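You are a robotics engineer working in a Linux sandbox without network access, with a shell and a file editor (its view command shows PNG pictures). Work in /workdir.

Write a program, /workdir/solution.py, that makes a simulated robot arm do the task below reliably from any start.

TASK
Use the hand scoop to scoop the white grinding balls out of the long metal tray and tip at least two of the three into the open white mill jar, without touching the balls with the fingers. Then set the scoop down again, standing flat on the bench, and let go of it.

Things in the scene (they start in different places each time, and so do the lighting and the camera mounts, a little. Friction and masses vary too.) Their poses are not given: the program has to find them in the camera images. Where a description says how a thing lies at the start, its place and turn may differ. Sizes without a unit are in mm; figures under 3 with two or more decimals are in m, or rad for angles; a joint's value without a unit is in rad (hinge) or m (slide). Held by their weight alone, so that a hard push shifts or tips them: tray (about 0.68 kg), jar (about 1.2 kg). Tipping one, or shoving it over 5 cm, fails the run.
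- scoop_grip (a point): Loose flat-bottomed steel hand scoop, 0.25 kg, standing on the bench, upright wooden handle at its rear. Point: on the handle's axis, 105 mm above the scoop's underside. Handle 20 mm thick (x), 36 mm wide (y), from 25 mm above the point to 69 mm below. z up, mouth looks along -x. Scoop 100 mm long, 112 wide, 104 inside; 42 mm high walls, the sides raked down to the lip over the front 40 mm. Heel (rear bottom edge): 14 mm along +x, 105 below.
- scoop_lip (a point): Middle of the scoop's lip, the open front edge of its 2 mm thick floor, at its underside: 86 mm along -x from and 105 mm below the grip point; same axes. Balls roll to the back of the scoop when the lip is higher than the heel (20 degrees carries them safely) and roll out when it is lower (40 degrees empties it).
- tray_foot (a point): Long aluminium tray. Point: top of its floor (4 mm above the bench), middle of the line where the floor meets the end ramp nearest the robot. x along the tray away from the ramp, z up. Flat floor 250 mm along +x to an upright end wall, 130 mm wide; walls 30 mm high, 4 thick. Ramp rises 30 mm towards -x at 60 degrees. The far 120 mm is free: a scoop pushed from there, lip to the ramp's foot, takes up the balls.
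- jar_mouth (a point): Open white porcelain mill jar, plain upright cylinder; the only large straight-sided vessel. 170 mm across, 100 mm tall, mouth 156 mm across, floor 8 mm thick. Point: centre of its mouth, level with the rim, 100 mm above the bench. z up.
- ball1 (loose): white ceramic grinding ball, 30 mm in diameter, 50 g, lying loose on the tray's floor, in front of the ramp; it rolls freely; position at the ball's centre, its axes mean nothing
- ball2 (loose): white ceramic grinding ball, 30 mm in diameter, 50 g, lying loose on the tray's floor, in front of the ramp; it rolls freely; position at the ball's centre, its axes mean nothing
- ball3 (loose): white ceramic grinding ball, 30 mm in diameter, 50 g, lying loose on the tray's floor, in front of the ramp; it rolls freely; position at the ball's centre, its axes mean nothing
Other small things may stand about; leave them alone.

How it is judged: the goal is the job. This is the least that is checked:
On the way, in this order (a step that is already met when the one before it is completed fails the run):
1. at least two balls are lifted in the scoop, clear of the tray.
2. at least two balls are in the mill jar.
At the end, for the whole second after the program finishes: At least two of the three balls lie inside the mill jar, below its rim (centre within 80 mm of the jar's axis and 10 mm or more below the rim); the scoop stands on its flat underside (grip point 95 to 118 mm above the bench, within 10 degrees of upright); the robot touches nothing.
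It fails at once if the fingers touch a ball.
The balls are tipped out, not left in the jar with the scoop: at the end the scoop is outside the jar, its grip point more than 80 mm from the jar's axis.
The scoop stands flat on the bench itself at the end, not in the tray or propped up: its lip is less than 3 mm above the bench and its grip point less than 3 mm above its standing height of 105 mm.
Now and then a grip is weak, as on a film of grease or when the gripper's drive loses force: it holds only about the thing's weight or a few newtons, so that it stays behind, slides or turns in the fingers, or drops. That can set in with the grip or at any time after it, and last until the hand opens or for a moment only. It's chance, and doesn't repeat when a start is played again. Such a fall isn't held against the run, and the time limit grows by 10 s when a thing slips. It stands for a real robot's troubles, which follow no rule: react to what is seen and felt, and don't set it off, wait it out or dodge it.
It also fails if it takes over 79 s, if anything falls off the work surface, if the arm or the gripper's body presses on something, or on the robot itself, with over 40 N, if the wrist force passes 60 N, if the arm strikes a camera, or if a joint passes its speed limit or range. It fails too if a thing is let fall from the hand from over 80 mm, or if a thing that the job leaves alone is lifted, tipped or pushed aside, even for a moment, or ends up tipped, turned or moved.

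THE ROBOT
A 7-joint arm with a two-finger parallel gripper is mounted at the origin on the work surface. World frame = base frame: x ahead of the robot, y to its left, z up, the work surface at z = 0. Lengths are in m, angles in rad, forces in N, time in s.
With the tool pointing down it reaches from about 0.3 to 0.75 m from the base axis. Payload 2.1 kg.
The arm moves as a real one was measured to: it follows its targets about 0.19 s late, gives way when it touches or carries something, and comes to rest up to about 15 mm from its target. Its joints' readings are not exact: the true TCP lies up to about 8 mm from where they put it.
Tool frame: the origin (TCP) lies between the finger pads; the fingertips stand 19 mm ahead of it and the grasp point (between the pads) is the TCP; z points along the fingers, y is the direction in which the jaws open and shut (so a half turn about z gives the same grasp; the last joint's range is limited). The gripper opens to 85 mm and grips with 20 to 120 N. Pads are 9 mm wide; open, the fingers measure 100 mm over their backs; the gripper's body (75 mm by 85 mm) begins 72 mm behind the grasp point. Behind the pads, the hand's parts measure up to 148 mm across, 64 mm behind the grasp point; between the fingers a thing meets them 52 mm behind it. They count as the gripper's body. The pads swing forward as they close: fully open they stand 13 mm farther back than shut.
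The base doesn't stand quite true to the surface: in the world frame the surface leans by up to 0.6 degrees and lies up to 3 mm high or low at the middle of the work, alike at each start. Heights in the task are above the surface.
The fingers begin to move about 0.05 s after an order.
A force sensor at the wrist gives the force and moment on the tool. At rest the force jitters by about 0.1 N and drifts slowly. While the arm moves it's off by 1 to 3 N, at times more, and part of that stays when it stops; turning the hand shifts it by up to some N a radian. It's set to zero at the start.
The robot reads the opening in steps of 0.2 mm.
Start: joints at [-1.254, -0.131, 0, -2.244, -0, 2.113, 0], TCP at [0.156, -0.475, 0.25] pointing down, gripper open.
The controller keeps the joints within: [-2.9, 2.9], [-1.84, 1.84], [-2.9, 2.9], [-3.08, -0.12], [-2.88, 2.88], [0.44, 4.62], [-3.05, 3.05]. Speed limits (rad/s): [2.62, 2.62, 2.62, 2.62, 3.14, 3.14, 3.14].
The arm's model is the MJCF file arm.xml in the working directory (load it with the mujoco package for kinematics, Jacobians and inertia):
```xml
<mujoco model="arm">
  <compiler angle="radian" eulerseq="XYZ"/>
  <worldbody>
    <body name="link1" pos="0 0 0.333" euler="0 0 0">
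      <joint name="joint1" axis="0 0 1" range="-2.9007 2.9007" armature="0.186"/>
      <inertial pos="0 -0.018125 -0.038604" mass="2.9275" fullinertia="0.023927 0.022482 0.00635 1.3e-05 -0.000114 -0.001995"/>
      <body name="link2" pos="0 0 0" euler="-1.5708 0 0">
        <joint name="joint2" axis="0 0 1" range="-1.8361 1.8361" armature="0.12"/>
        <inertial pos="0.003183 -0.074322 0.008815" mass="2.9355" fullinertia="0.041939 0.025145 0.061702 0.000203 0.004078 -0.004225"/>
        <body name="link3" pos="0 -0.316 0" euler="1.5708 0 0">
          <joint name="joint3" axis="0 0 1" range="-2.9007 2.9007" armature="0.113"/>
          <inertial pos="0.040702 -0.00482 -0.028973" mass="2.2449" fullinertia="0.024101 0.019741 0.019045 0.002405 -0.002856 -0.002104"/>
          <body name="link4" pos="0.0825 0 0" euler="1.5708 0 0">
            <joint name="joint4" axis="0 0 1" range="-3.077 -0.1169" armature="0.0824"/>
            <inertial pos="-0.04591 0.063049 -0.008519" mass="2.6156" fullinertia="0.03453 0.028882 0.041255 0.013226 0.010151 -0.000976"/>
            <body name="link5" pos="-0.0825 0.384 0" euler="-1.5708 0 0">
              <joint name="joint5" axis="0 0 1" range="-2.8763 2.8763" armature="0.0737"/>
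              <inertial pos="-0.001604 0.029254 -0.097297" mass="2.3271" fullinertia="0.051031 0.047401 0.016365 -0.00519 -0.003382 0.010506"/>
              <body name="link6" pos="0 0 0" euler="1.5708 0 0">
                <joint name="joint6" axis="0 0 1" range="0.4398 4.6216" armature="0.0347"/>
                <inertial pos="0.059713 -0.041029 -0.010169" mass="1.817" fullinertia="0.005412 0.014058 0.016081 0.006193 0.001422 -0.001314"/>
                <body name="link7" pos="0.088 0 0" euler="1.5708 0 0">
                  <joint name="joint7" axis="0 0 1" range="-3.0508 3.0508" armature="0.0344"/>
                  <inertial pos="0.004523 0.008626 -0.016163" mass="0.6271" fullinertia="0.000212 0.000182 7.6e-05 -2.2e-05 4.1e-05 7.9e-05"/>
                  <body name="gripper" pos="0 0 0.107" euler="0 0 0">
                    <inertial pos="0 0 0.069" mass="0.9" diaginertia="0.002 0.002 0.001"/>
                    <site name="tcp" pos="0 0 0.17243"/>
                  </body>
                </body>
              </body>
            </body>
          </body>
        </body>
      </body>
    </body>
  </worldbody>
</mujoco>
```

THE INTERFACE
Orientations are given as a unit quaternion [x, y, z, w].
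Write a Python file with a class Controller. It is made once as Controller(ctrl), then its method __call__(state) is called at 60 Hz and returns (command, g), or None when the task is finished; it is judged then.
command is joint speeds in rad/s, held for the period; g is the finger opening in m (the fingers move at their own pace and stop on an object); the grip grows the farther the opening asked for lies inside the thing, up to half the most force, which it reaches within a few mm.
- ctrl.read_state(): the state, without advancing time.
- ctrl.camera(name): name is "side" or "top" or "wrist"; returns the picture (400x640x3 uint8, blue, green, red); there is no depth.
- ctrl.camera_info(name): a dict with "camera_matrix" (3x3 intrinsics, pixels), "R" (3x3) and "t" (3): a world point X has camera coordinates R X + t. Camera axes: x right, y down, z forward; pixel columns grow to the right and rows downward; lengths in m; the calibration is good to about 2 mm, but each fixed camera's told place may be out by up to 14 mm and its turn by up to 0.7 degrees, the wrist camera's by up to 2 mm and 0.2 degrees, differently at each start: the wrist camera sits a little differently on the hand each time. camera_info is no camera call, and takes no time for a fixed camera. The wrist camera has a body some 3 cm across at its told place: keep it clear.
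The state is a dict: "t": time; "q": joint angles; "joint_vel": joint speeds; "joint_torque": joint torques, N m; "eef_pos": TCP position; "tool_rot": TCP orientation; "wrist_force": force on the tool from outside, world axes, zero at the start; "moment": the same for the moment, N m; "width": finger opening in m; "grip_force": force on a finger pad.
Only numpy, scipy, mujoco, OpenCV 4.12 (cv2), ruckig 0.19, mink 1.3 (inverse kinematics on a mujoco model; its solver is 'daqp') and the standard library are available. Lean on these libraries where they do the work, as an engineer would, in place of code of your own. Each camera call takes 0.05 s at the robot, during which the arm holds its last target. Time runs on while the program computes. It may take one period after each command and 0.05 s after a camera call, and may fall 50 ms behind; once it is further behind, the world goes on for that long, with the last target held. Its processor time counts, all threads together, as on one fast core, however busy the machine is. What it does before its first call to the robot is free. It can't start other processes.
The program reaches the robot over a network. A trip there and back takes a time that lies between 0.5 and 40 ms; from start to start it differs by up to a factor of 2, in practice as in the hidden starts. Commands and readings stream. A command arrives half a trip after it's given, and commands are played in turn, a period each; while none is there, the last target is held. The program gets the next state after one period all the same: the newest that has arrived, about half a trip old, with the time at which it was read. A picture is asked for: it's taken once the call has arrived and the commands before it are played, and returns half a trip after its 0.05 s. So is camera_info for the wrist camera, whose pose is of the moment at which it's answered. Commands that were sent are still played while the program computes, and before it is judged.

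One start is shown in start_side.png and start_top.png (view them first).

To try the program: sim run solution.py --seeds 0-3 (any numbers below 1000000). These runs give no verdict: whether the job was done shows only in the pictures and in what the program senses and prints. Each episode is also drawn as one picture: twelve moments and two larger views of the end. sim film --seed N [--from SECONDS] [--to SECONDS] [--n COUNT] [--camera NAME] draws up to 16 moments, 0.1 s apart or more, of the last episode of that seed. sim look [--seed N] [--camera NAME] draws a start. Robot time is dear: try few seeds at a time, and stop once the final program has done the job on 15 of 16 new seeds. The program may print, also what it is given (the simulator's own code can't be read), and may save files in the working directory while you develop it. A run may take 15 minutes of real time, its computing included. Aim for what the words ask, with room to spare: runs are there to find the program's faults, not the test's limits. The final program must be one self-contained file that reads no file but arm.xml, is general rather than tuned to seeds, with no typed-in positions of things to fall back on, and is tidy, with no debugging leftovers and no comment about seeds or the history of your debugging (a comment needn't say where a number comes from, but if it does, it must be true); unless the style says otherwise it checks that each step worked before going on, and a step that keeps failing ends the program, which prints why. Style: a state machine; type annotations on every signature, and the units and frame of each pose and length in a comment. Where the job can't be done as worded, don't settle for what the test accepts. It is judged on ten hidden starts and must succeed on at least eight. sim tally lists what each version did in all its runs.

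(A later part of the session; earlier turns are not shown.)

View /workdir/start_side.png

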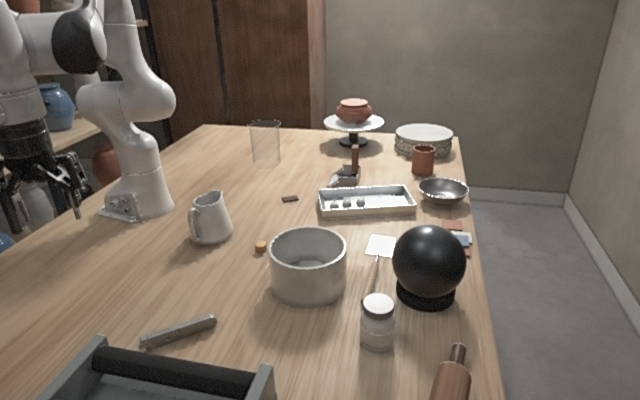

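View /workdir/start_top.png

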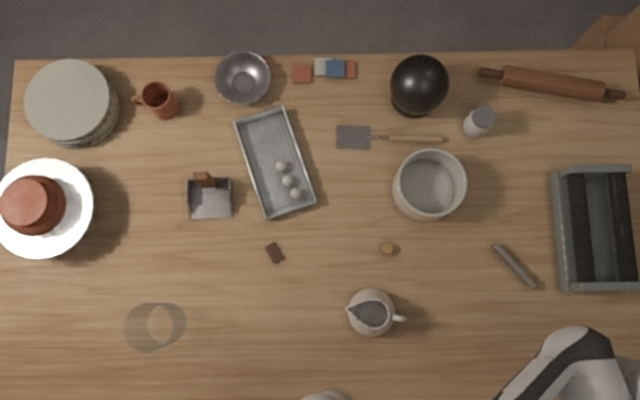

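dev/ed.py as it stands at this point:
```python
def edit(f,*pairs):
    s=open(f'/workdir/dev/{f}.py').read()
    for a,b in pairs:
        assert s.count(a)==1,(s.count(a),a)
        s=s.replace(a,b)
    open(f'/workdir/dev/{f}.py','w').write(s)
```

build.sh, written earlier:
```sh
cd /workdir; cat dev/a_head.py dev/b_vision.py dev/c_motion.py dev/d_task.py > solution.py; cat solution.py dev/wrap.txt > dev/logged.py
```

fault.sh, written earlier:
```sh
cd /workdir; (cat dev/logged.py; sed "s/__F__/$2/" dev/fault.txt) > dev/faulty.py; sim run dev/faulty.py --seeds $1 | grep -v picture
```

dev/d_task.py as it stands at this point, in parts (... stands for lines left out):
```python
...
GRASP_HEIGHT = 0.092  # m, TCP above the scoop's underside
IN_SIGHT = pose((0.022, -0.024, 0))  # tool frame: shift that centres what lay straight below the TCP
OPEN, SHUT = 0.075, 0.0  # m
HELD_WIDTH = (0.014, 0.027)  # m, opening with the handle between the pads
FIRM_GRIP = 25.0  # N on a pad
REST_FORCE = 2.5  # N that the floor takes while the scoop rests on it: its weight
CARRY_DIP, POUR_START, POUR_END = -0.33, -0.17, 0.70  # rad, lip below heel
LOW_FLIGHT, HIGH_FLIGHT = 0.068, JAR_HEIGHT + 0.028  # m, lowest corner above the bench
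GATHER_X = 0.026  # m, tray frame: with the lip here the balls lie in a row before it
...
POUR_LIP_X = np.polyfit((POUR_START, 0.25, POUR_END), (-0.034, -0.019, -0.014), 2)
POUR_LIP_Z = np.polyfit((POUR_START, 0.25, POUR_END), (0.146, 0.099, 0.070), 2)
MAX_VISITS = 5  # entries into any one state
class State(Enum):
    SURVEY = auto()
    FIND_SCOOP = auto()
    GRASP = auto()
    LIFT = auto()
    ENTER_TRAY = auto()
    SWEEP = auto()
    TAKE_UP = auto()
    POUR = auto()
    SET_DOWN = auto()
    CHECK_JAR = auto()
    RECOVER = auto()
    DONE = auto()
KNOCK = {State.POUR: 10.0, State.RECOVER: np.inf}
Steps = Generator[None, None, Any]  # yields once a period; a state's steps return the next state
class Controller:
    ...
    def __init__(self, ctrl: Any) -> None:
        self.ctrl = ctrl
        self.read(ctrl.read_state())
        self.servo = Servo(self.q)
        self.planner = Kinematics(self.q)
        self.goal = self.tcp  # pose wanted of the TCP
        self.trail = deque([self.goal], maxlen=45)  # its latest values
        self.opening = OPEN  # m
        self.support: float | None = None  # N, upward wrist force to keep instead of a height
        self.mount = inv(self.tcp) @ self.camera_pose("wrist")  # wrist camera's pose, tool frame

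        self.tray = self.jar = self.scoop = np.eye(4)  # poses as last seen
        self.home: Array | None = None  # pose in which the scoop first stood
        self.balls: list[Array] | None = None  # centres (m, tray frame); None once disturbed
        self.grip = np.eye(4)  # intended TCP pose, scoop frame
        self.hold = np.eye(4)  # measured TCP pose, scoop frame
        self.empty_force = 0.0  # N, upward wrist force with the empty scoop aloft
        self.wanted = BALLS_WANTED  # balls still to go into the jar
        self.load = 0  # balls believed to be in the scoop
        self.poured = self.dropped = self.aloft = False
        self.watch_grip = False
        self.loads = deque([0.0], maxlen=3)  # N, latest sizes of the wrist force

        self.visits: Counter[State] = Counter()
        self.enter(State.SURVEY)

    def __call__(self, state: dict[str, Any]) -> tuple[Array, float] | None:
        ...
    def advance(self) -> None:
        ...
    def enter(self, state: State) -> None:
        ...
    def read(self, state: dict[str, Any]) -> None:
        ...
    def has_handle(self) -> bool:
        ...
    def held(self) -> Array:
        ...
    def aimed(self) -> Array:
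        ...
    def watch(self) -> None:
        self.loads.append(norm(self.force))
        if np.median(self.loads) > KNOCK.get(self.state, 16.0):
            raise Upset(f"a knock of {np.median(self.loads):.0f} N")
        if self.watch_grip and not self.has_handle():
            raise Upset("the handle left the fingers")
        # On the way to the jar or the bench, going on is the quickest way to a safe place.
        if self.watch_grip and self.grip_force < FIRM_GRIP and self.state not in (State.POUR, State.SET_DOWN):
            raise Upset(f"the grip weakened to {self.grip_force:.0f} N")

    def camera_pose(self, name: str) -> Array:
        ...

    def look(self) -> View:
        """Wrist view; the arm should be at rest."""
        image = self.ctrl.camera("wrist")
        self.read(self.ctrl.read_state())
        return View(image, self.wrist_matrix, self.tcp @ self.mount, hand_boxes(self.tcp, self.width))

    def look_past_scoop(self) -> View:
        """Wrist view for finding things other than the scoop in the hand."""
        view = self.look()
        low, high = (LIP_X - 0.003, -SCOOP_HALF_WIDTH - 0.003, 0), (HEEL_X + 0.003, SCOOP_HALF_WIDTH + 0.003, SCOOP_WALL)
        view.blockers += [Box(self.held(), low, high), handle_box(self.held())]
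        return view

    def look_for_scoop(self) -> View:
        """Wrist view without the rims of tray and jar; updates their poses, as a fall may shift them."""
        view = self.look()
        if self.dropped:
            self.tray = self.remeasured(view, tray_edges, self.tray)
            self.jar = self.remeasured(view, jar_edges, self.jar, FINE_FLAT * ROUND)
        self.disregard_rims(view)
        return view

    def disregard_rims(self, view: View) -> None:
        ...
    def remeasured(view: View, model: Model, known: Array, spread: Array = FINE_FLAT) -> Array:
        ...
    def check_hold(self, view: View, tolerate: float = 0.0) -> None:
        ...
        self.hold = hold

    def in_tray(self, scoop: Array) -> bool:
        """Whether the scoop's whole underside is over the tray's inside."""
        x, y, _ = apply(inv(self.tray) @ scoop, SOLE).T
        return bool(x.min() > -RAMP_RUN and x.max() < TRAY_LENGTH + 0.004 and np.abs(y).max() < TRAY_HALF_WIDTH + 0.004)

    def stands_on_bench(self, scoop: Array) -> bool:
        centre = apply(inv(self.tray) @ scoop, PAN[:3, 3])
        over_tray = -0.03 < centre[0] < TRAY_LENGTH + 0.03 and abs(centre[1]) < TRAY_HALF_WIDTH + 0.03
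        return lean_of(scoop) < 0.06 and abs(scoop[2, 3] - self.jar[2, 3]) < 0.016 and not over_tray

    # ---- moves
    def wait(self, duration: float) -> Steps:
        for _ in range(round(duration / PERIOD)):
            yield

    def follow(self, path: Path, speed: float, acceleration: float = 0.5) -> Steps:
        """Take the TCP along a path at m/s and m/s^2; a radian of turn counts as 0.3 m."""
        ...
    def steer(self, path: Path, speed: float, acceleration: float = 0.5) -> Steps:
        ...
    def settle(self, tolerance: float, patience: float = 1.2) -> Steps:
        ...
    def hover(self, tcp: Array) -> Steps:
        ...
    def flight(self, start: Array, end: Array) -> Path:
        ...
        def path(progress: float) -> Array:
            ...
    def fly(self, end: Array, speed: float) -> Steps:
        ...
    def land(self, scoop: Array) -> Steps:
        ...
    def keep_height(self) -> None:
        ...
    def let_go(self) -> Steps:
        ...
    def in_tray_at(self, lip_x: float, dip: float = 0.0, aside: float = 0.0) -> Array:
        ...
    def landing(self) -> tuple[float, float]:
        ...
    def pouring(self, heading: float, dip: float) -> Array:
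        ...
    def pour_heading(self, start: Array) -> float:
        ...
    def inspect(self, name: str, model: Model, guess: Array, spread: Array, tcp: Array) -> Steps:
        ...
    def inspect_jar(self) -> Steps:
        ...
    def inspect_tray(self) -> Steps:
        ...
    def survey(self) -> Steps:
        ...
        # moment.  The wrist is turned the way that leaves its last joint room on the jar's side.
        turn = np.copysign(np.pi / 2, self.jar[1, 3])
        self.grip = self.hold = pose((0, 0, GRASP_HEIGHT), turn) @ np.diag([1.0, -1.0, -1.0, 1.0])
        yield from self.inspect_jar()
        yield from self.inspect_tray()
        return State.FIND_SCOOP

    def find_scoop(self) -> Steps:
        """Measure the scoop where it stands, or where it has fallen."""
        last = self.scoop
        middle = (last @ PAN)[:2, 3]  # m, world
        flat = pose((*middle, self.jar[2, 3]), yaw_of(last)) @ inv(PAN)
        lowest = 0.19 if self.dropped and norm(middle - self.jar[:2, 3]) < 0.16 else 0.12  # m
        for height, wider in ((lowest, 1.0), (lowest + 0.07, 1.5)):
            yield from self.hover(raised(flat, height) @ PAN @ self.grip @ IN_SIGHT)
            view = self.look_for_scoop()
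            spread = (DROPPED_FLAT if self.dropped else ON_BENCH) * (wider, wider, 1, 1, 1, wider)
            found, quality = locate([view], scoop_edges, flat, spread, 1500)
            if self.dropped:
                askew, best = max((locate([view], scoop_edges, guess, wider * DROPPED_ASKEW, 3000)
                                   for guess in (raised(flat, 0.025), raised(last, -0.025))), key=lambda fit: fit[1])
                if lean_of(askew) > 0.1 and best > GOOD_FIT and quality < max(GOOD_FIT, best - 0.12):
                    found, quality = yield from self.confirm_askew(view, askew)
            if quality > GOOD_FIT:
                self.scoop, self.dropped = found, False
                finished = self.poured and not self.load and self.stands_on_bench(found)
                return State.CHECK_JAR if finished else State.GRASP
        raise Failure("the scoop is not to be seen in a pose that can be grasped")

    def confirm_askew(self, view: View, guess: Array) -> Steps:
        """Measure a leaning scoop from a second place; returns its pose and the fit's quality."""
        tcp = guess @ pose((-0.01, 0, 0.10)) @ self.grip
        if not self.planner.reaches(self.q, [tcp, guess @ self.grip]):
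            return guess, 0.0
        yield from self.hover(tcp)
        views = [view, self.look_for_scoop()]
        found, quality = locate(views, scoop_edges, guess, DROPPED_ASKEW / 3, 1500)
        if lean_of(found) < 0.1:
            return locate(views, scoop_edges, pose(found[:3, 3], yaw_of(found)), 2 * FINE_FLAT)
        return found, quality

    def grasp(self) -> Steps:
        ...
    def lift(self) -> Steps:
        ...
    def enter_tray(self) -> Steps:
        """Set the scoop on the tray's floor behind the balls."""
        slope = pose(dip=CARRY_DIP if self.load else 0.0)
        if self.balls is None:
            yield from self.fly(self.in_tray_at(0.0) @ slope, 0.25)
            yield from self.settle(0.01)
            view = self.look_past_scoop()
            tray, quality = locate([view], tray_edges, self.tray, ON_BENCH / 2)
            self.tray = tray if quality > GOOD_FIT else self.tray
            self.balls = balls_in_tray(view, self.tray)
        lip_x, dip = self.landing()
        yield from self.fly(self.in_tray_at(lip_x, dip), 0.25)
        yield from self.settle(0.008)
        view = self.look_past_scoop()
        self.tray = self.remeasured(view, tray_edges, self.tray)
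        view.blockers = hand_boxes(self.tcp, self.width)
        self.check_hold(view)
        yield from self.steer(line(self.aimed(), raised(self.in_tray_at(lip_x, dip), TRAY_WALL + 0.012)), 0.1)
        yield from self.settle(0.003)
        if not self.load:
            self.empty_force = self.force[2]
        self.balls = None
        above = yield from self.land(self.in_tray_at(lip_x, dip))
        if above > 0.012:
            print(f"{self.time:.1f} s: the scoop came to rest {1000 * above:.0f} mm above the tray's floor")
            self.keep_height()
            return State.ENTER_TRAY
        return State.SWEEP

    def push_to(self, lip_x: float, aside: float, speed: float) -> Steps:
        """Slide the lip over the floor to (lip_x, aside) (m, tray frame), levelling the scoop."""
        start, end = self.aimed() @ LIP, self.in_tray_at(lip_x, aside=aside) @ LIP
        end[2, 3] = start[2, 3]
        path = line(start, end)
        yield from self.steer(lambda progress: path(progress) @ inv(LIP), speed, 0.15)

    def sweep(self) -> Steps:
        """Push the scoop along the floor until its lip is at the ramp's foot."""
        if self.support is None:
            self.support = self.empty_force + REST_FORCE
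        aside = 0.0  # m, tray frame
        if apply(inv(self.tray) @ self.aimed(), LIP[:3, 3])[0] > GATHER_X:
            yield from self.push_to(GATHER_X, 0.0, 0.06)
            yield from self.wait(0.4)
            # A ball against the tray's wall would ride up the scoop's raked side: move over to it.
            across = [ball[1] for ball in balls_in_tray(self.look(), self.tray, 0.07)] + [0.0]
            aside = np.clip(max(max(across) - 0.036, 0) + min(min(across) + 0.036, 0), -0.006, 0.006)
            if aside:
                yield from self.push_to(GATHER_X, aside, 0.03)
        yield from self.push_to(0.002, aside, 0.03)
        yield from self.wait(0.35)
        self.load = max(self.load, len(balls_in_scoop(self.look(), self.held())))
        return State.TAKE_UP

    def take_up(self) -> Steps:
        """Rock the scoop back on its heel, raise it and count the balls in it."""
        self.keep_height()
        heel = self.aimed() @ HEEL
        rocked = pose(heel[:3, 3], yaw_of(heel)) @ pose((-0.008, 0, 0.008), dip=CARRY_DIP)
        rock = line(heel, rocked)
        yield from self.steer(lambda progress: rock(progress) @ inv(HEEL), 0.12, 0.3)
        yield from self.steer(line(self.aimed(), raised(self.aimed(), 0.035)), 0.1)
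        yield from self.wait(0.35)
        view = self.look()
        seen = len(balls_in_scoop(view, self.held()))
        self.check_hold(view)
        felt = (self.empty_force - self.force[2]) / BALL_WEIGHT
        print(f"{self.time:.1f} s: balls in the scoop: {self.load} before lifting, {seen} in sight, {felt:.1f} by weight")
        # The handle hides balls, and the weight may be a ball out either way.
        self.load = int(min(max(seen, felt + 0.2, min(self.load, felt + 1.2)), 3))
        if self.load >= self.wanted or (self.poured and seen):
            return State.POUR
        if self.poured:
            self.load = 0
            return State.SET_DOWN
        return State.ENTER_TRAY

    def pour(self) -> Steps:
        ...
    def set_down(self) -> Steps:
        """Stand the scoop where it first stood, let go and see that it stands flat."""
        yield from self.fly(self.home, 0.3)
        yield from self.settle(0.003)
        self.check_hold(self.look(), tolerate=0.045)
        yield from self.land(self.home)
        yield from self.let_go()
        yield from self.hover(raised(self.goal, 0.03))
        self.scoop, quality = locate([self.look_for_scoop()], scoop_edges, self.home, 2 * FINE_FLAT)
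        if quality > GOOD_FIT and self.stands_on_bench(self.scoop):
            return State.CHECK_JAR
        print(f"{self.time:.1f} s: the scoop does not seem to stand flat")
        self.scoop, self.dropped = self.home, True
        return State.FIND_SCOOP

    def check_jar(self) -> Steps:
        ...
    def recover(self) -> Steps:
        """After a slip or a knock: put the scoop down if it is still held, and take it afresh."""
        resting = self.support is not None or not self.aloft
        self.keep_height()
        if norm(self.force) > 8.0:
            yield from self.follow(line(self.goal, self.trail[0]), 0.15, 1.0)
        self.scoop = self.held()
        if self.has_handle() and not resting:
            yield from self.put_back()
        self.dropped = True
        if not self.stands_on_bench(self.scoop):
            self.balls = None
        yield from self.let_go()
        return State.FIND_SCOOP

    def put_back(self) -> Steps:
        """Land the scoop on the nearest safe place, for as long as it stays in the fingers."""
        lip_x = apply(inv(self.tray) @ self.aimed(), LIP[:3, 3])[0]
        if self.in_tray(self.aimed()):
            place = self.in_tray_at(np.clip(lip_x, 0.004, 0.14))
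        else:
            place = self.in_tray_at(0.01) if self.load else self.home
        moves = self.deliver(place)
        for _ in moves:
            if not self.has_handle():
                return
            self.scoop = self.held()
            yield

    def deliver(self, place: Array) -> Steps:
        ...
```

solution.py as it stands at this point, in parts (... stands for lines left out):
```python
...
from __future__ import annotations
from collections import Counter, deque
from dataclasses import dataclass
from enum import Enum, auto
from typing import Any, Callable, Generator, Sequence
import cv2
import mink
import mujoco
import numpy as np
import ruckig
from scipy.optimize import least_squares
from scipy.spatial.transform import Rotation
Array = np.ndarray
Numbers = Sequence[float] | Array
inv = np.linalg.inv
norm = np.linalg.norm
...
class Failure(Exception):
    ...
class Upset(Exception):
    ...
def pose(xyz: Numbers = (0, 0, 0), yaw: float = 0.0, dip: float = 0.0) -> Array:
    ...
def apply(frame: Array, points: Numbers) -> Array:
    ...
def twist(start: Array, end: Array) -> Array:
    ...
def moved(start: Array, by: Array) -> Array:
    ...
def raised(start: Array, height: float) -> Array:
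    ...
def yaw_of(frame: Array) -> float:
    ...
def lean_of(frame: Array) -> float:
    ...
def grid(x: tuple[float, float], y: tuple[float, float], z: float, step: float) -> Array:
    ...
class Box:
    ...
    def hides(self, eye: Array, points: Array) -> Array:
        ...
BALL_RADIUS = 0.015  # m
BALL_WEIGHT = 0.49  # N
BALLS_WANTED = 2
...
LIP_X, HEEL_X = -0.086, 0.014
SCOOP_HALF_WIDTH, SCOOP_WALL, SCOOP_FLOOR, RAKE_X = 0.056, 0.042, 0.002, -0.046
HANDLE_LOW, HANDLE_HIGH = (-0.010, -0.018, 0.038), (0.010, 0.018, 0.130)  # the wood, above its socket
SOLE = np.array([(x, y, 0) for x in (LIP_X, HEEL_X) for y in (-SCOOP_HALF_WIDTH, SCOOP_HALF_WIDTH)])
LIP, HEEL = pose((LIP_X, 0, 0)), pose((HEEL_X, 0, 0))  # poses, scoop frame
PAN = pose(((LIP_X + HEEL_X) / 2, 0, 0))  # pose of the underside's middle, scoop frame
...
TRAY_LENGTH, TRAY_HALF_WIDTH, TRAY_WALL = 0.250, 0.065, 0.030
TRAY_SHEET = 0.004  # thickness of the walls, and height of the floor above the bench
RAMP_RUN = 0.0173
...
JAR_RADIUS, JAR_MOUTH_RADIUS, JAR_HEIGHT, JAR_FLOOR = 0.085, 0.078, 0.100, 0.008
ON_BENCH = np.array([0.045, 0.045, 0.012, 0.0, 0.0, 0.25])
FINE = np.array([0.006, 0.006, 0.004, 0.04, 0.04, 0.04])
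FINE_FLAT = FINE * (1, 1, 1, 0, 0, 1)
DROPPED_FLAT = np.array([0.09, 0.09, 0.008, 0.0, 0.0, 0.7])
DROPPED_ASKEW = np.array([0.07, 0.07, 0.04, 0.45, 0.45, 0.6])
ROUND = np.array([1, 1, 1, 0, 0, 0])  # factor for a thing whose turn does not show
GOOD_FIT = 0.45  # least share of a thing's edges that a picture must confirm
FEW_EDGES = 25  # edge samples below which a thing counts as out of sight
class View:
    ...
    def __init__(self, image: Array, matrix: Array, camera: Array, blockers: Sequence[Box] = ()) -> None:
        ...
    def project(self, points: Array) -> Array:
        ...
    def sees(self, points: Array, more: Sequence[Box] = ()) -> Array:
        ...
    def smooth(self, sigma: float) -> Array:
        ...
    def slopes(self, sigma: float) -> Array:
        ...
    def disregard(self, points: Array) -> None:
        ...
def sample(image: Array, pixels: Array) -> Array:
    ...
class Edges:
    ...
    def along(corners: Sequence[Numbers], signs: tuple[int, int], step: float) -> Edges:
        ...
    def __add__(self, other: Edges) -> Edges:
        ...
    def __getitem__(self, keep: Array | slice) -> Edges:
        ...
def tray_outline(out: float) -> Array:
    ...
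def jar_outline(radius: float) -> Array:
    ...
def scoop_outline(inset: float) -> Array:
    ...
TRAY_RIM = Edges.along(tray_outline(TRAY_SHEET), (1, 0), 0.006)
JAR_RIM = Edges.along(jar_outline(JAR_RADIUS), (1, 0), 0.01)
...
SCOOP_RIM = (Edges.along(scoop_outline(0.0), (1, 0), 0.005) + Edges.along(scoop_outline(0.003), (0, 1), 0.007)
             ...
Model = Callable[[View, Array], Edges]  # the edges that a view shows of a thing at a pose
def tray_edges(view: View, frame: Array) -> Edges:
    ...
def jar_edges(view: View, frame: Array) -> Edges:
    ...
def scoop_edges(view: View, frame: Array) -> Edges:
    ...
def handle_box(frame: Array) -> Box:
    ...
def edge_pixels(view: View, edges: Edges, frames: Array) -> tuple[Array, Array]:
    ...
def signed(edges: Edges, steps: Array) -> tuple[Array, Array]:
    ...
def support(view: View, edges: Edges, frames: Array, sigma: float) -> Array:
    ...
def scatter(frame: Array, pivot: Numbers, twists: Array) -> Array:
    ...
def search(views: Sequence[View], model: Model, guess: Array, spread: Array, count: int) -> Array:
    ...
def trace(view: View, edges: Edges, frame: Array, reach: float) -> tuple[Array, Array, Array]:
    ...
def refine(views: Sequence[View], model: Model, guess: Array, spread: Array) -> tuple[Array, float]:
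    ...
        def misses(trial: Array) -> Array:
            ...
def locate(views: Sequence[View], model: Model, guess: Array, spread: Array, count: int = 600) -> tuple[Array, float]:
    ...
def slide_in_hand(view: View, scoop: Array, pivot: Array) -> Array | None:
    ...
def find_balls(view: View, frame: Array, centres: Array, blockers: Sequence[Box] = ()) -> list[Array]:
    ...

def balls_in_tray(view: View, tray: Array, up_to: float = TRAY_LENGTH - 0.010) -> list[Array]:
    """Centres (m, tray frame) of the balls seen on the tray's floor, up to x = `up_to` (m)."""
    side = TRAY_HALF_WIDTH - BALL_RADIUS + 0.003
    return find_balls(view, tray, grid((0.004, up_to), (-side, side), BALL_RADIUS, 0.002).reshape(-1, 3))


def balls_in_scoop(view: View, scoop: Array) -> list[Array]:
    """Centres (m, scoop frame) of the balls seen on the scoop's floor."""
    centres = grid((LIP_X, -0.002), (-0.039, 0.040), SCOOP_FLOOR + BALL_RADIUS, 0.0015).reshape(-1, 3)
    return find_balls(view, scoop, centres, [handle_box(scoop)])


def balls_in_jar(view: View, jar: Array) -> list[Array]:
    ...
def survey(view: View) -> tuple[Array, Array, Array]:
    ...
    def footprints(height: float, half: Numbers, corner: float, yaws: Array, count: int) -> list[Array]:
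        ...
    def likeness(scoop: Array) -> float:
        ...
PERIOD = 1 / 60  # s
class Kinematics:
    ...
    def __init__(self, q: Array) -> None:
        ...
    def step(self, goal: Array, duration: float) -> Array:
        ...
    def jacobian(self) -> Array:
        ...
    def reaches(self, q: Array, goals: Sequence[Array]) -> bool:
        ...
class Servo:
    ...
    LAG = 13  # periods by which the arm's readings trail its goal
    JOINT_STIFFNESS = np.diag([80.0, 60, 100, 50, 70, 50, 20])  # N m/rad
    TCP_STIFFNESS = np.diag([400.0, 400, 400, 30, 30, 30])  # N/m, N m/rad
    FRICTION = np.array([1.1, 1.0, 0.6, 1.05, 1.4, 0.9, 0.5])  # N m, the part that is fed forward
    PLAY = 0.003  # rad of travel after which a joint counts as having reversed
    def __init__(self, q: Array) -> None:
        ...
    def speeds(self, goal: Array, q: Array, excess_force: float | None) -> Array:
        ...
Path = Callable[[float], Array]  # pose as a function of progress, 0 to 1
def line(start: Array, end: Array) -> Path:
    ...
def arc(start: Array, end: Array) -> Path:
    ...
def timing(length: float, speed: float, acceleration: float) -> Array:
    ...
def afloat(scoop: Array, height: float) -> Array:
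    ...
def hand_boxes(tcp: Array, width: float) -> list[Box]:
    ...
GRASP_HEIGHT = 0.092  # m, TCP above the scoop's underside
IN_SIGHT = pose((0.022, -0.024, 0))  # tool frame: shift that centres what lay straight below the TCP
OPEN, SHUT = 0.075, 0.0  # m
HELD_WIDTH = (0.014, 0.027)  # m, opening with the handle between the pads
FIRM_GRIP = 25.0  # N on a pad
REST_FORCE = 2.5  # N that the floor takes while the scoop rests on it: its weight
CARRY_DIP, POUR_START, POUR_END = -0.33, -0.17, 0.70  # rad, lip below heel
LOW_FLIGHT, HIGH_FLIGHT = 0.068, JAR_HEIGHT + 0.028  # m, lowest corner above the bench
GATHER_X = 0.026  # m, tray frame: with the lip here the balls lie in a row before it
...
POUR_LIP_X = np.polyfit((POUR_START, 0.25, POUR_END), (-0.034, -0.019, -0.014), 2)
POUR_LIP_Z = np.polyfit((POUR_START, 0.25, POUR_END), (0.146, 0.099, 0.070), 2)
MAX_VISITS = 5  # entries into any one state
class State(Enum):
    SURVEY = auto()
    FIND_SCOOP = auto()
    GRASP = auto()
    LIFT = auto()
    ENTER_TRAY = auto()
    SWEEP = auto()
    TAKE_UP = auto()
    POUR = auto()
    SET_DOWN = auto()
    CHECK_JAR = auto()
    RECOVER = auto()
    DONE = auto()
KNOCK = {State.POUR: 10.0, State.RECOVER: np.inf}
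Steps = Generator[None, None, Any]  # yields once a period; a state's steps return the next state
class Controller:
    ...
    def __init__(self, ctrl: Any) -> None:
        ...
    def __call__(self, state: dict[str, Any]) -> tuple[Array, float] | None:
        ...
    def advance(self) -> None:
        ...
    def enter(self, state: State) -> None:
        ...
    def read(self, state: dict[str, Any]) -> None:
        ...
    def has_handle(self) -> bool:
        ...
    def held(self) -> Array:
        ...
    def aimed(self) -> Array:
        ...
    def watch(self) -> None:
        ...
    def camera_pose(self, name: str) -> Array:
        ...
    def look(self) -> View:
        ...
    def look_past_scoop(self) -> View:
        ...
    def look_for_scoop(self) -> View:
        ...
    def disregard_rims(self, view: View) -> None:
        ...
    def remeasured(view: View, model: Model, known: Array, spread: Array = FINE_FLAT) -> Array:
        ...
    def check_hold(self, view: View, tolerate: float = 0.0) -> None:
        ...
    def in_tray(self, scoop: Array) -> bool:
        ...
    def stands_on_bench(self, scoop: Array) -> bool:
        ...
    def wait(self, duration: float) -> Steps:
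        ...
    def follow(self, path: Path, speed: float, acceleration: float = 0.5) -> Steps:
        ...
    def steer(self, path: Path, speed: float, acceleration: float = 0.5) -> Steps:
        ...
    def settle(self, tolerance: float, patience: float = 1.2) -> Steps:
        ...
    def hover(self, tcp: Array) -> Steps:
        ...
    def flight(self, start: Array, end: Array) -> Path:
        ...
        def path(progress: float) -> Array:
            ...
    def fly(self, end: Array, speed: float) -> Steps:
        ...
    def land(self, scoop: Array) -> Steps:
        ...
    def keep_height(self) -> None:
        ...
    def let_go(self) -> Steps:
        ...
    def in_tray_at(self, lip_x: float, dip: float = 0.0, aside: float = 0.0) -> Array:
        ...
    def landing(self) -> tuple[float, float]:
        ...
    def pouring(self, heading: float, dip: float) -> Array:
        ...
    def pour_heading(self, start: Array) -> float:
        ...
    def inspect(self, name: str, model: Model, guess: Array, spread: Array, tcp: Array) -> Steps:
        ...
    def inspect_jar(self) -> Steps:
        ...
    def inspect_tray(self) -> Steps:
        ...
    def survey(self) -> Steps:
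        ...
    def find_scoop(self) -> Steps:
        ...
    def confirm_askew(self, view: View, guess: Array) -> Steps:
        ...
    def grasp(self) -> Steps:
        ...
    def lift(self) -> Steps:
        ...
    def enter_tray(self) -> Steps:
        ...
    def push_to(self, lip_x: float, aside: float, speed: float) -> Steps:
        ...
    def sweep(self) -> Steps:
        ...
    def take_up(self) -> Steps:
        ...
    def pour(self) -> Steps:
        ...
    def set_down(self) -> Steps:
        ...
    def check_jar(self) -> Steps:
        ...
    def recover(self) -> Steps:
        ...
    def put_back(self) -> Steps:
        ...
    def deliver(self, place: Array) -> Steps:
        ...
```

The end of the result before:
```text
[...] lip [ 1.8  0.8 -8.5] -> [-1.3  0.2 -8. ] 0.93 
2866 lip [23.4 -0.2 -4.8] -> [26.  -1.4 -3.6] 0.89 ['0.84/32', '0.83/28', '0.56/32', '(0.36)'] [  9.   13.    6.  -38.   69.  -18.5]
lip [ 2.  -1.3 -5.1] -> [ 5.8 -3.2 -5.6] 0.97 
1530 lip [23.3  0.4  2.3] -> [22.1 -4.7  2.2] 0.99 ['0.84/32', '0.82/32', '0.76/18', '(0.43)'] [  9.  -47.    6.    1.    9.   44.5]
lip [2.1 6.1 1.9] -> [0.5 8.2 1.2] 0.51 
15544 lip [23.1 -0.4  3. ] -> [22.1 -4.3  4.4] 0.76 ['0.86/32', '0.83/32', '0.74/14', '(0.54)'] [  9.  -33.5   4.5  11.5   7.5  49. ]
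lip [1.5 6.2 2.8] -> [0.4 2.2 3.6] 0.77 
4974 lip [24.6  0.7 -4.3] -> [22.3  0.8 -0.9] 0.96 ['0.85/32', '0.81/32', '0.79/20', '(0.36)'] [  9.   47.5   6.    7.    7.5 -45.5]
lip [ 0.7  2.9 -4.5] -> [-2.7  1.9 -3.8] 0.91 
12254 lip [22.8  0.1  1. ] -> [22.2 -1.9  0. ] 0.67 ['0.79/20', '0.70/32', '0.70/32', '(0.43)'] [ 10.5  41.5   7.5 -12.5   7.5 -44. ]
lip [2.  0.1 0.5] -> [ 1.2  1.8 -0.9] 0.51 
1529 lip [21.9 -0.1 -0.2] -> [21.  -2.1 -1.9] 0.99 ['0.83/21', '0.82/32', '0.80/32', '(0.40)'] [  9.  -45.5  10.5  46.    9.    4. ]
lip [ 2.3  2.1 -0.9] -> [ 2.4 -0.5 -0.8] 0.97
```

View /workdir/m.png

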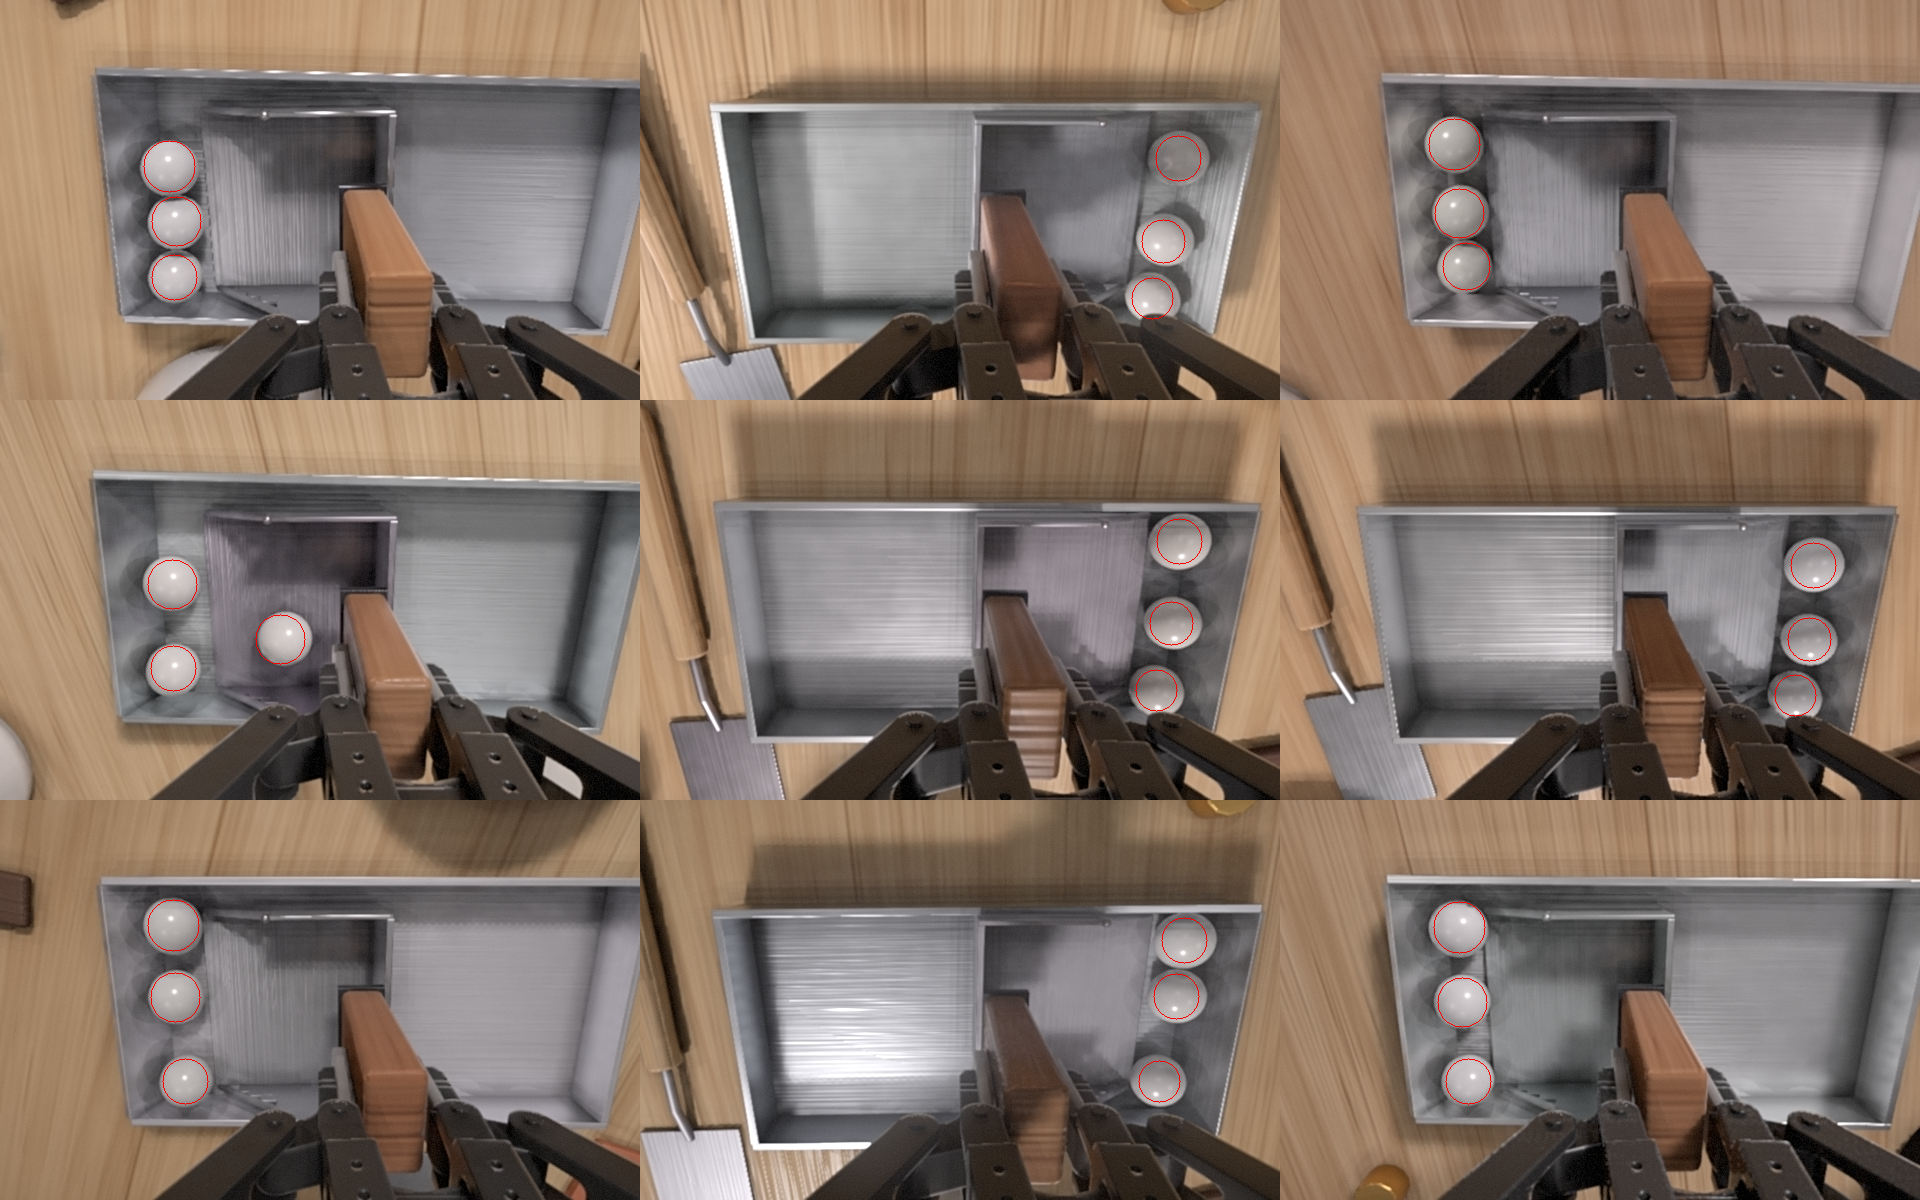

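```bash
cd /workdir/dev; python3 - <<'E'
from ed import edit
edit('b_vision',("side = TRAY_HALF_WIDTH - BALL_RADIUS + 0.003","side = TRAY_HALF_WIDTH - BALL_RADIUS + 0.007"),("grid((0.004, up_to), (-side, side), BALL_RADIUS, 0.002)","grid((0.0, up_to), (-side, side), BALL_RADIUS, 0.0017)"),
("def balls_in_scoop(view: View, scoop: Array)","def balls_in_scoop(view: View, scoop: Array, from_x: float = LIP_X)"),
("seen on the scoop's floor.","seen on the scoop's floor, from x = `from_x` (m) back."),("grid((LIP_X, -0.002), (-0.039, 0.040)","grid((from_x, -0.002), (-0.042, 0.043)"))
s=open('d_task.py').read()
a=s.index("    def sweep(");b=s.index("    def take_up(")
s=s[:a]+'''    def sweep(self) -> Steps:
        """Push the scoop along the floor until the ramp has forced the balls over its lip."""
        if self.support is None:
            self.support = self.empty_force + REST_FORCE
        aside = 0.0  # m, tray frame
        if self.lip_in_tray()[0] > GATHER_X:
            yield from self.push_to(GATHER_X, 0.0, 0.06)
            yield from self.wait(0.35)
            # A ball against the tray's wall would ride up the scoop's raked side: move over to it.
            across = [ball[1] for ball in balls_in_tray(self.look_at_tray(), self.tray, 0.05)] + [0.0]
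            aside = np.clip(max(max(across) - 0.042, 0) + min(min(across) + 0.042, 0), -0.005, 0.005)
            if abs(aside) > 0.002:
                yield from self.push_to(self.lip_in_tray()[0], aside, 0.03)
        for _ in range(2):
            yield from self.push_to(0.002, aside, 0.03)
            yield from self.wait(0.35)
            balls = balls_in_scoop(self.look_at_tray(), self.held(), LIP_X - 0.012)
            aboard = sum(ball[0] > LIP_X + 0.002 for ball in balls)
            if aboard == len(balls) or self.lip_in_tray()[0] < 0.004:
                break
        self.load = max(self.load, aboard)
        return State.TAKE_UP

'''+s[b:]
a=s.index("    def look_past_scoop(");b=s.index("    def look_for_scoop(")
s=s[:a]+'''    def look_at_tray(self, anew: bool = False) -> View:
        """Wrist view that updates the tray's pose, from around the scoop in the hand."""
        view = self.look()
        fingers, scoop = view.blockers, self.held()
        pan = Box(scoop, SOLE[0] - 0.003, SOLE[-1] + (0.003, 0.003, SCOOP_WALL))
        view.blockers = [*fingers, pan, handle_box(scoop)]
        if anew:
            tray, quality = locate([view], tray_edges, self.tray, ON_BENCH / 2)
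            self.tray = tray if quality > GOOD_FIT else self.tray
        else:
            self.tray = self.remeasured(view, tray_edges, self.tray)
        view.blockers = fingers
        return view

'''+s[b:]
a=s.index("    def find_scoop(");b=s.index("    def confirm_askew(")
s=s[:a]+'''    def find_scoop(self) -> Steps:
        """Measure the scoop where it stands, or near where it may have fallen."""
        places = [self.scoop] + [p for p in self.fell_near if norm(twist(p, self.scoop)[:2]) > 0.06]
        for wider in (1.0, 1.6):
            for place in places:
                found, quality = yield from self.seek(place, wider)
                if quality > GOOD_FIT:
                    self.scoop, self.fell_near = found, []
                    finished = self.poured and not self.load and self.at_home(found)
                    return State.CHECK_JAR if finished else State.GRASP
        raise Failure("the scoop is not to be seen in a pose that can be grasped")

    def seek(self, place: Array, wider: float) -> Steps:
        """Look for the scoop below a pose; returns its pose and the fit's quality."""
        middle = (place @ PAN)[:2, 3]  # m, world
        flat = pose((*middle, self.jar[2, 3]), yaw_of(place)) @ inv(PAN)
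        height = 0.19 if self.fell_near and norm(middle - self.jar[:2, 3]) < 0.16 else 0.12  # m
        yield from self.hover(raised(flat, height + 0.12 * (wider - 1)) @ PAN @ self.grip @ IN_SIGHT)
        view = self.look_for_scoop()
        factor = np.array([wider, wider, 1, 1, 1, wider])
        found, quality = locate([view], scoop_edges, flat, factor * (DROPPED_FLAT if self.fell_near else ON_BENCH), 1500)
        if self.fell_near:
            askew, best = max((locate([view], scoop_edges, guess, factor * DROPPED_ASKEW, 3000)
                               for guess in (raised(flat, 0.025), raised(place, -0.025))), key=lambda fit: fit[1])
            if lean_of(askew) > 0.1 and best > GOOD_FIT and quality < max(GOOD_FIT, best - 0.12):
                return (yield from self.confirm_askew(view, askew))
        return found, quality

'''+s[b:]
a=s.index("    def stands_on_bench(");b=s.index("    # ---- moves")
s=s[:a]+'''    def lip_in_tray(self) -> Array:
        """Middle of the held scoop's lip (m, tray frame)."""
        return apply(inv(self.tray) @ self.held(), LIP[:3, 3])

    def at_home(self, scoop: Array) -> bool:
        """Whether the scoop stands flat on the patch of bench where it first stood."""
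        off = apply(scoop, SOLE) - apply(self.home, SOLE)  # m
        return bool(norm(off[:, :2], axis=1).max() < 0.012 and np.abs(off[:, 2]).max() < 0.006)

'''+s[b:]
open('d_task.py','w').write(s)
edit('d_task',
("""            view = self.look_past_scoop()
            tray, quality = locate([view], tray_edges, self.tray, ON_BENCH / 2)
            self.tray = tray if quality > GOOD_FIT else self.tray
            self.balls = balls_in_tray(view, self.tray)
""","""            view = self.look_at_tray(anew=True)
            self.balls = [ball for ball in balls_in_tray(view, self.tray) if ball[0] > 0.11]  # clear of the scoop
"""),
("""        view = self.look_past_scoop()
        self.tray = self.remeasured(view, tray_edges, self.tray)
        view.blockers = hand_boxes(self.tcp, self.width)
        self.check_hold(view)
""","        self.check_hold(self.look_at_tray())\n"),
("        if self.dropped:\n            self.tray","        if self.fell_near:\n            self.tray"),
("self.poured = self.dropped = self.aloft = False","self.poured = self.aloft = False\n        self.fell_near: list[Array] = []  # poses near which a lost scoop may lie"),
("self.stands_on_bench(self.scoop):\n            return","self.at_home(self.scoop):\n            return"),
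("self.scoop, self.dropped = self.home, True","self.scoop, self.fell_near = self.home, [self.home]"),
("        self.scoop = self.held()\n        if self.has_handle() and","        self.fell_near = [self.held()]\n        if self.has_handle() and"),
("""        self.dropped = True
        if not self.stands_on_bench(self.scoop):
            self.balls = None
""","""        if self.home is not None and norm(twist(self.scoop, self.home)[:2]) > 0.03:
            self.balls = None
"""),
("        lip_x = apply(inv(self.tray) @ self.aimed(), LIP[:3, 3])[0]\n",""),("np.clip(lip_x, 0.004, 0.14)","np.clip(self.lip_in_tray()[0], 0.004, 0.14)"),
("""        moves = self.deliver(place)
        for _ in moves:
            if not self.has_handle():
                return
            self.scoop = self.held()
            yield
""","""        for _ in self.deliver(place):
            if not self.has_handle():
                self.fell_near.append(self.held())
                return
            yield
        self.fell_near.append(self.scoop)
        self.scoop = place
"""),
("        self.loads.append(norm(self.force))\n","        if self.aloft and self.has_handle() and self.grip_force > FIRM_GRIP:\n            self.scoop = self.held()\n        self.loads.append(norm(self.force))\n"),
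("# poses as last seen","# poses as last seen, or last held firmly"),
("pose((-0.008, 0, 0.008), dip","pose((-0.010, 0, 0.008), dip"),
)
E
sh build.sh; cd ..; sh dev/fault.sh 2,3,6,8,9,10 "{'15388':('POUR',5.3,1.2,.05),'1530':('POUR',1.6,.5,.024),'22825':('ENTER_TRAY',1.95,.5,.024),'34387':('SET_DOWN',2.0,.5,.024),'16635':('POUR',2.1,.5,.024),'22073':('GRASP',3.4,1.0,.0197)}"
```

```text
seed 2: ran (74.85 s, 7.58 s of it while the program computed)
  peaks (forces smoothed over 0.04 s; joint_speed as a share of its limit): {'wrist_N': 6.52, 'joint_speed': 0.47}
  printed:
    log 15388
    25.5 s: balls in the scoop: 3 before lifting, 2 in sight, 4.0 by weight
    fault ('POUR', 5.3, 1.2, 0.05) at 30.7
    32.4 s: the handle left the fingers in POUR
    45.6 s: no firm grip on the handle in GRASP
    54.4 s: no firm grip on the handle in GRASP
    63.3 s: no firm grip on the handle in GRASP
    72.0 s: no firm grip on the handle in GRASP
    73.5 s: giving up in RECOVER: FIND_SCOOP was tried 5 times
    SURVEY 0.0 FIND_SCOOP 4.2 GRASP 6.1 LIFT 9.3 ENTER_TRAY 10.5 SWEEP 17.4 TAKE_UP 22.6 POUR 25.5 RECOVER 32.4 FIND_SCOOP 33.9 GRASP 41.8 RECOVER 45.6 FIND_SCOOP 47.0 GRASP 51.1 RECOVER 54.4 FIND_SCOOP 55.8 GRASP 59.7 RECOVER 63.3 FIND_SCOOP 64.8 GRASP 68.8 RECOVER 72.0 FIND_SCOOP 73.5
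       rj0.99 rt0.67 B107:-19,22:12,59:-12 rs0.81 rs0.60 rt0.80 rt0.89 B15:22,6:-9,8:-45 rt0.93 rt1.00 rj0.93 rs0.29 rs0.58 rs0.30 rt1.00 rj0.93  rt0.96 rj0.93 rs0.25 rs0.61 rs0.44 rt1.00 rj0.93  rt1.00 rj0.36 rs0.25 rs0.58 rs0.55 rt1.00 rj0.28  rt0.98 rj0.25 rs0.29 rs0.61 rs0.57 rt1.00 rj0.13  rt1.00 rj0.19 rs0.24 rs0.52 rs0.80 rt1.00 rj0.14 
seed 3: ran (63.6 s, 3.28 s of it while the program computed)
  peaks (forces smoothed over 0.04 s; joint_speed as a share of its limit): {'wrist_N': 8.28, 'joint_speed': 0.67}
  printed:
    log 1530
    27.0 s: balls in the scoop: 3 before lifting, 1 in sight, 2.8 by weight
    fault ('POUR', 1.6, 0.5, 0.024) at 28.5
    29.2 s: the handle left the fingers in POUR
    41.4 s: balls in the scoop: 3 before lifting, 1 in sight, 2.1 by weight
    61.9 s: 3 balls in the jar
    SURVEY 0.0 FIND_SCOOP 5.6 GRASP 7.7 LIFT 11.3 ENTER_TRAY 12.5 SWEEP 19.6 TAKE_UP 24.1 POUR 27.0 RECOVER 29.2 FIND_SCOOP 30.7 GRASP 32.9 SWEEP 37.1 TAKE_UP 38.5 POUR 41.4 SET_DOWN 49.4 CHECK_JAR 58.8 DONE 61.9
       rj1.00 rt0.72 B16:-2,103:2,59:12 rs0.71 rs0.64 rt0.96 rt0.99 B8:-45,5:0,8:45 rt0.97 rt0.91 rj0.00 rs0.54 rs0.60 rs0.50 rs0.37 rt0.88 rs0.69 rj0.97
seed 6: ran (20.22 s, 2.53 s of it while the program computed)
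  peaks (forces smoothed over 0.04 s; joint_speed as a share of its limit): {'wrist_N': 3.19, 'joint_speed': 0.42}
  printed:
    log 22825
    fault ('ENTER_TRAY', 1.95, 0.5, 0.024) at 13.0
    13.1 s: the grip weakened to 3 N in ENTER_TRAY
    18.2 s: giving up in FIND_SCOOP: the scoop is not to be seen in a pose that can be grasped
    SURVEY 0.0 FIND_SCOOP 4.5 GRASP 6.5 LIFT 10.0 ENTER_TRAY 11.2 RECOVER 13.1 FIND_SCOOP 15.2
       rj1.00 rt0.80 B98:19,25:7,61:11 rs0.69 rs0.64 rt0.83 rj0.00 rs0.18 rs0.27 rs0.24 rt0.84 rj0.00 rs0.27 rs0.14 rs0.21
seed 8: ran (63.33 s, 3.83 s of it while the program computed)
  peaks (forces smoothed over 0.04 s; joint_speed as a share of its limit): {'wrist_N': 4.58, 'joint_speed': 0.39}
  printed:
    log 34387
    28.2 s: balls in the scoop: 3 before lifting, 1 in sight, 2.9 by weight
    fault ('SET_DOWN', 2.0, 0.5, 0.024) at 38.5
    39.1 s: the handle left the fingers in SET_DOWN
    61.7 s: 3 balls in the jar
    SURVEY 0.0 FIND_SCOOP 5.5 GRASP 7.7 LIFT 11.3 ENTER_TRAY 12.5 SWEEP 20.2 TAKE_UP 25.4 POUR 28.2 SET_DOWN 36.5 RECOVER 39.1 FIND_SCOOP 40.6 GRASP 44.5 LIFT 49.0 SET_DOWN 50.2 CHECK_JAR 58.5 DONE 61.7
       rj1.00 rt0.79 B100:-12,59:-21,23:-5 rs0.70 rs0.54 rt0.99 rt0.66 B6:-45,10:-14,11:51 rt0.91 rt0.88 rj0.00 rs0.16 rs0.21 rs0.28 rt0.88 rj0.00 rs0.80 rs0.78 rs0.69 rs0.47 rs0.77 rj1.00
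seed 9: ran (41.34 s, 4.73 s of it while the program computed)
  peaks (forces smoothed over 0.04 s; joint_speed as a share of its limit): {'wrist_N': 7.67, 'joint_speed': 0.65}
  printed:
    log 16635
    25.4 s: balls in the scoop: 3 before lifting, 2 in sight, 4.1 by weight
    fault ('POUR', 2.1, 0.5, 0.024) at 27.4
    28.1 s: the handle left the fingers in POUR
    39.2 s: giving up in FIND_SCOOP: the scoop is not to be seen in a pose that can be grasped
    SURVEY 0.0 FIND_SCOOP 4.8 GRASP 6.8 LIFT 10.1 ENTER_TRAY 11.2 SWEEP 18.0 TAKE_UP 22.5 POUR 25.4 RECOVER 28.1 FIND_SCOOP 29.5
       rj1.00 rt0.79 B105:-24,62:-26,22:22 rs0.81 rs0.61 rt0.92 rt0.92 B6:-36,6:34,8:0 rt0.92 rt0.73 rj0.84 rs0.30 rs0.27 rs0.33 rt0.00 rj1.00 rs0.21 rs0.24 rs0.24 rt0.77 rj0.98 rs0.20 rs0.31 rs0.11 rt0.65 rj1.00 rs0.28 rs0.29 rs0.33
seed 10: ran (56.36 s, 3.12 s of it while the program computed)
  peaks (forces smoothed over 0.04 s; joint_speed as a share of its limit): {'wrist_N': 5.28, 'joint_speed': 0.43}
  printed:
    log 22073
    fault ('GRASP', 3.4, 1.0, 0.0197) at 10.7
    11.4 s: no firm grip on the handle in GRASP
    33.9 s: balls in the scoop: 3 before lifting, 1 in sight, 3.6 by weight
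    54.7 s: 3 balls in the jar
    SURVEY 0.0 FIND_SCOOP 5.4 GRASP 7.4 RECOVER 11.4 FIND_SCOOP 12.9 GRASP 14.2 LIFT 18.4 ENTER_TRAY 19.6 SWEEP 26.4 TAKE_UP 31.0 POUR 33.9 SET_DOWN 42.0 CHECK_JAR 51.5 DONE 54.7
       rj1.00 rt0.85 B110:-7,62:-2,20:-19 rs0.62 rt0.90 rj0.00 rs0.64 rs0.76 rs0.74 rs0.68 rt0.99 rt0.74 B8:7,5:-43,8:45 rt0.85 rs0.74 rj1.00
6 run
```

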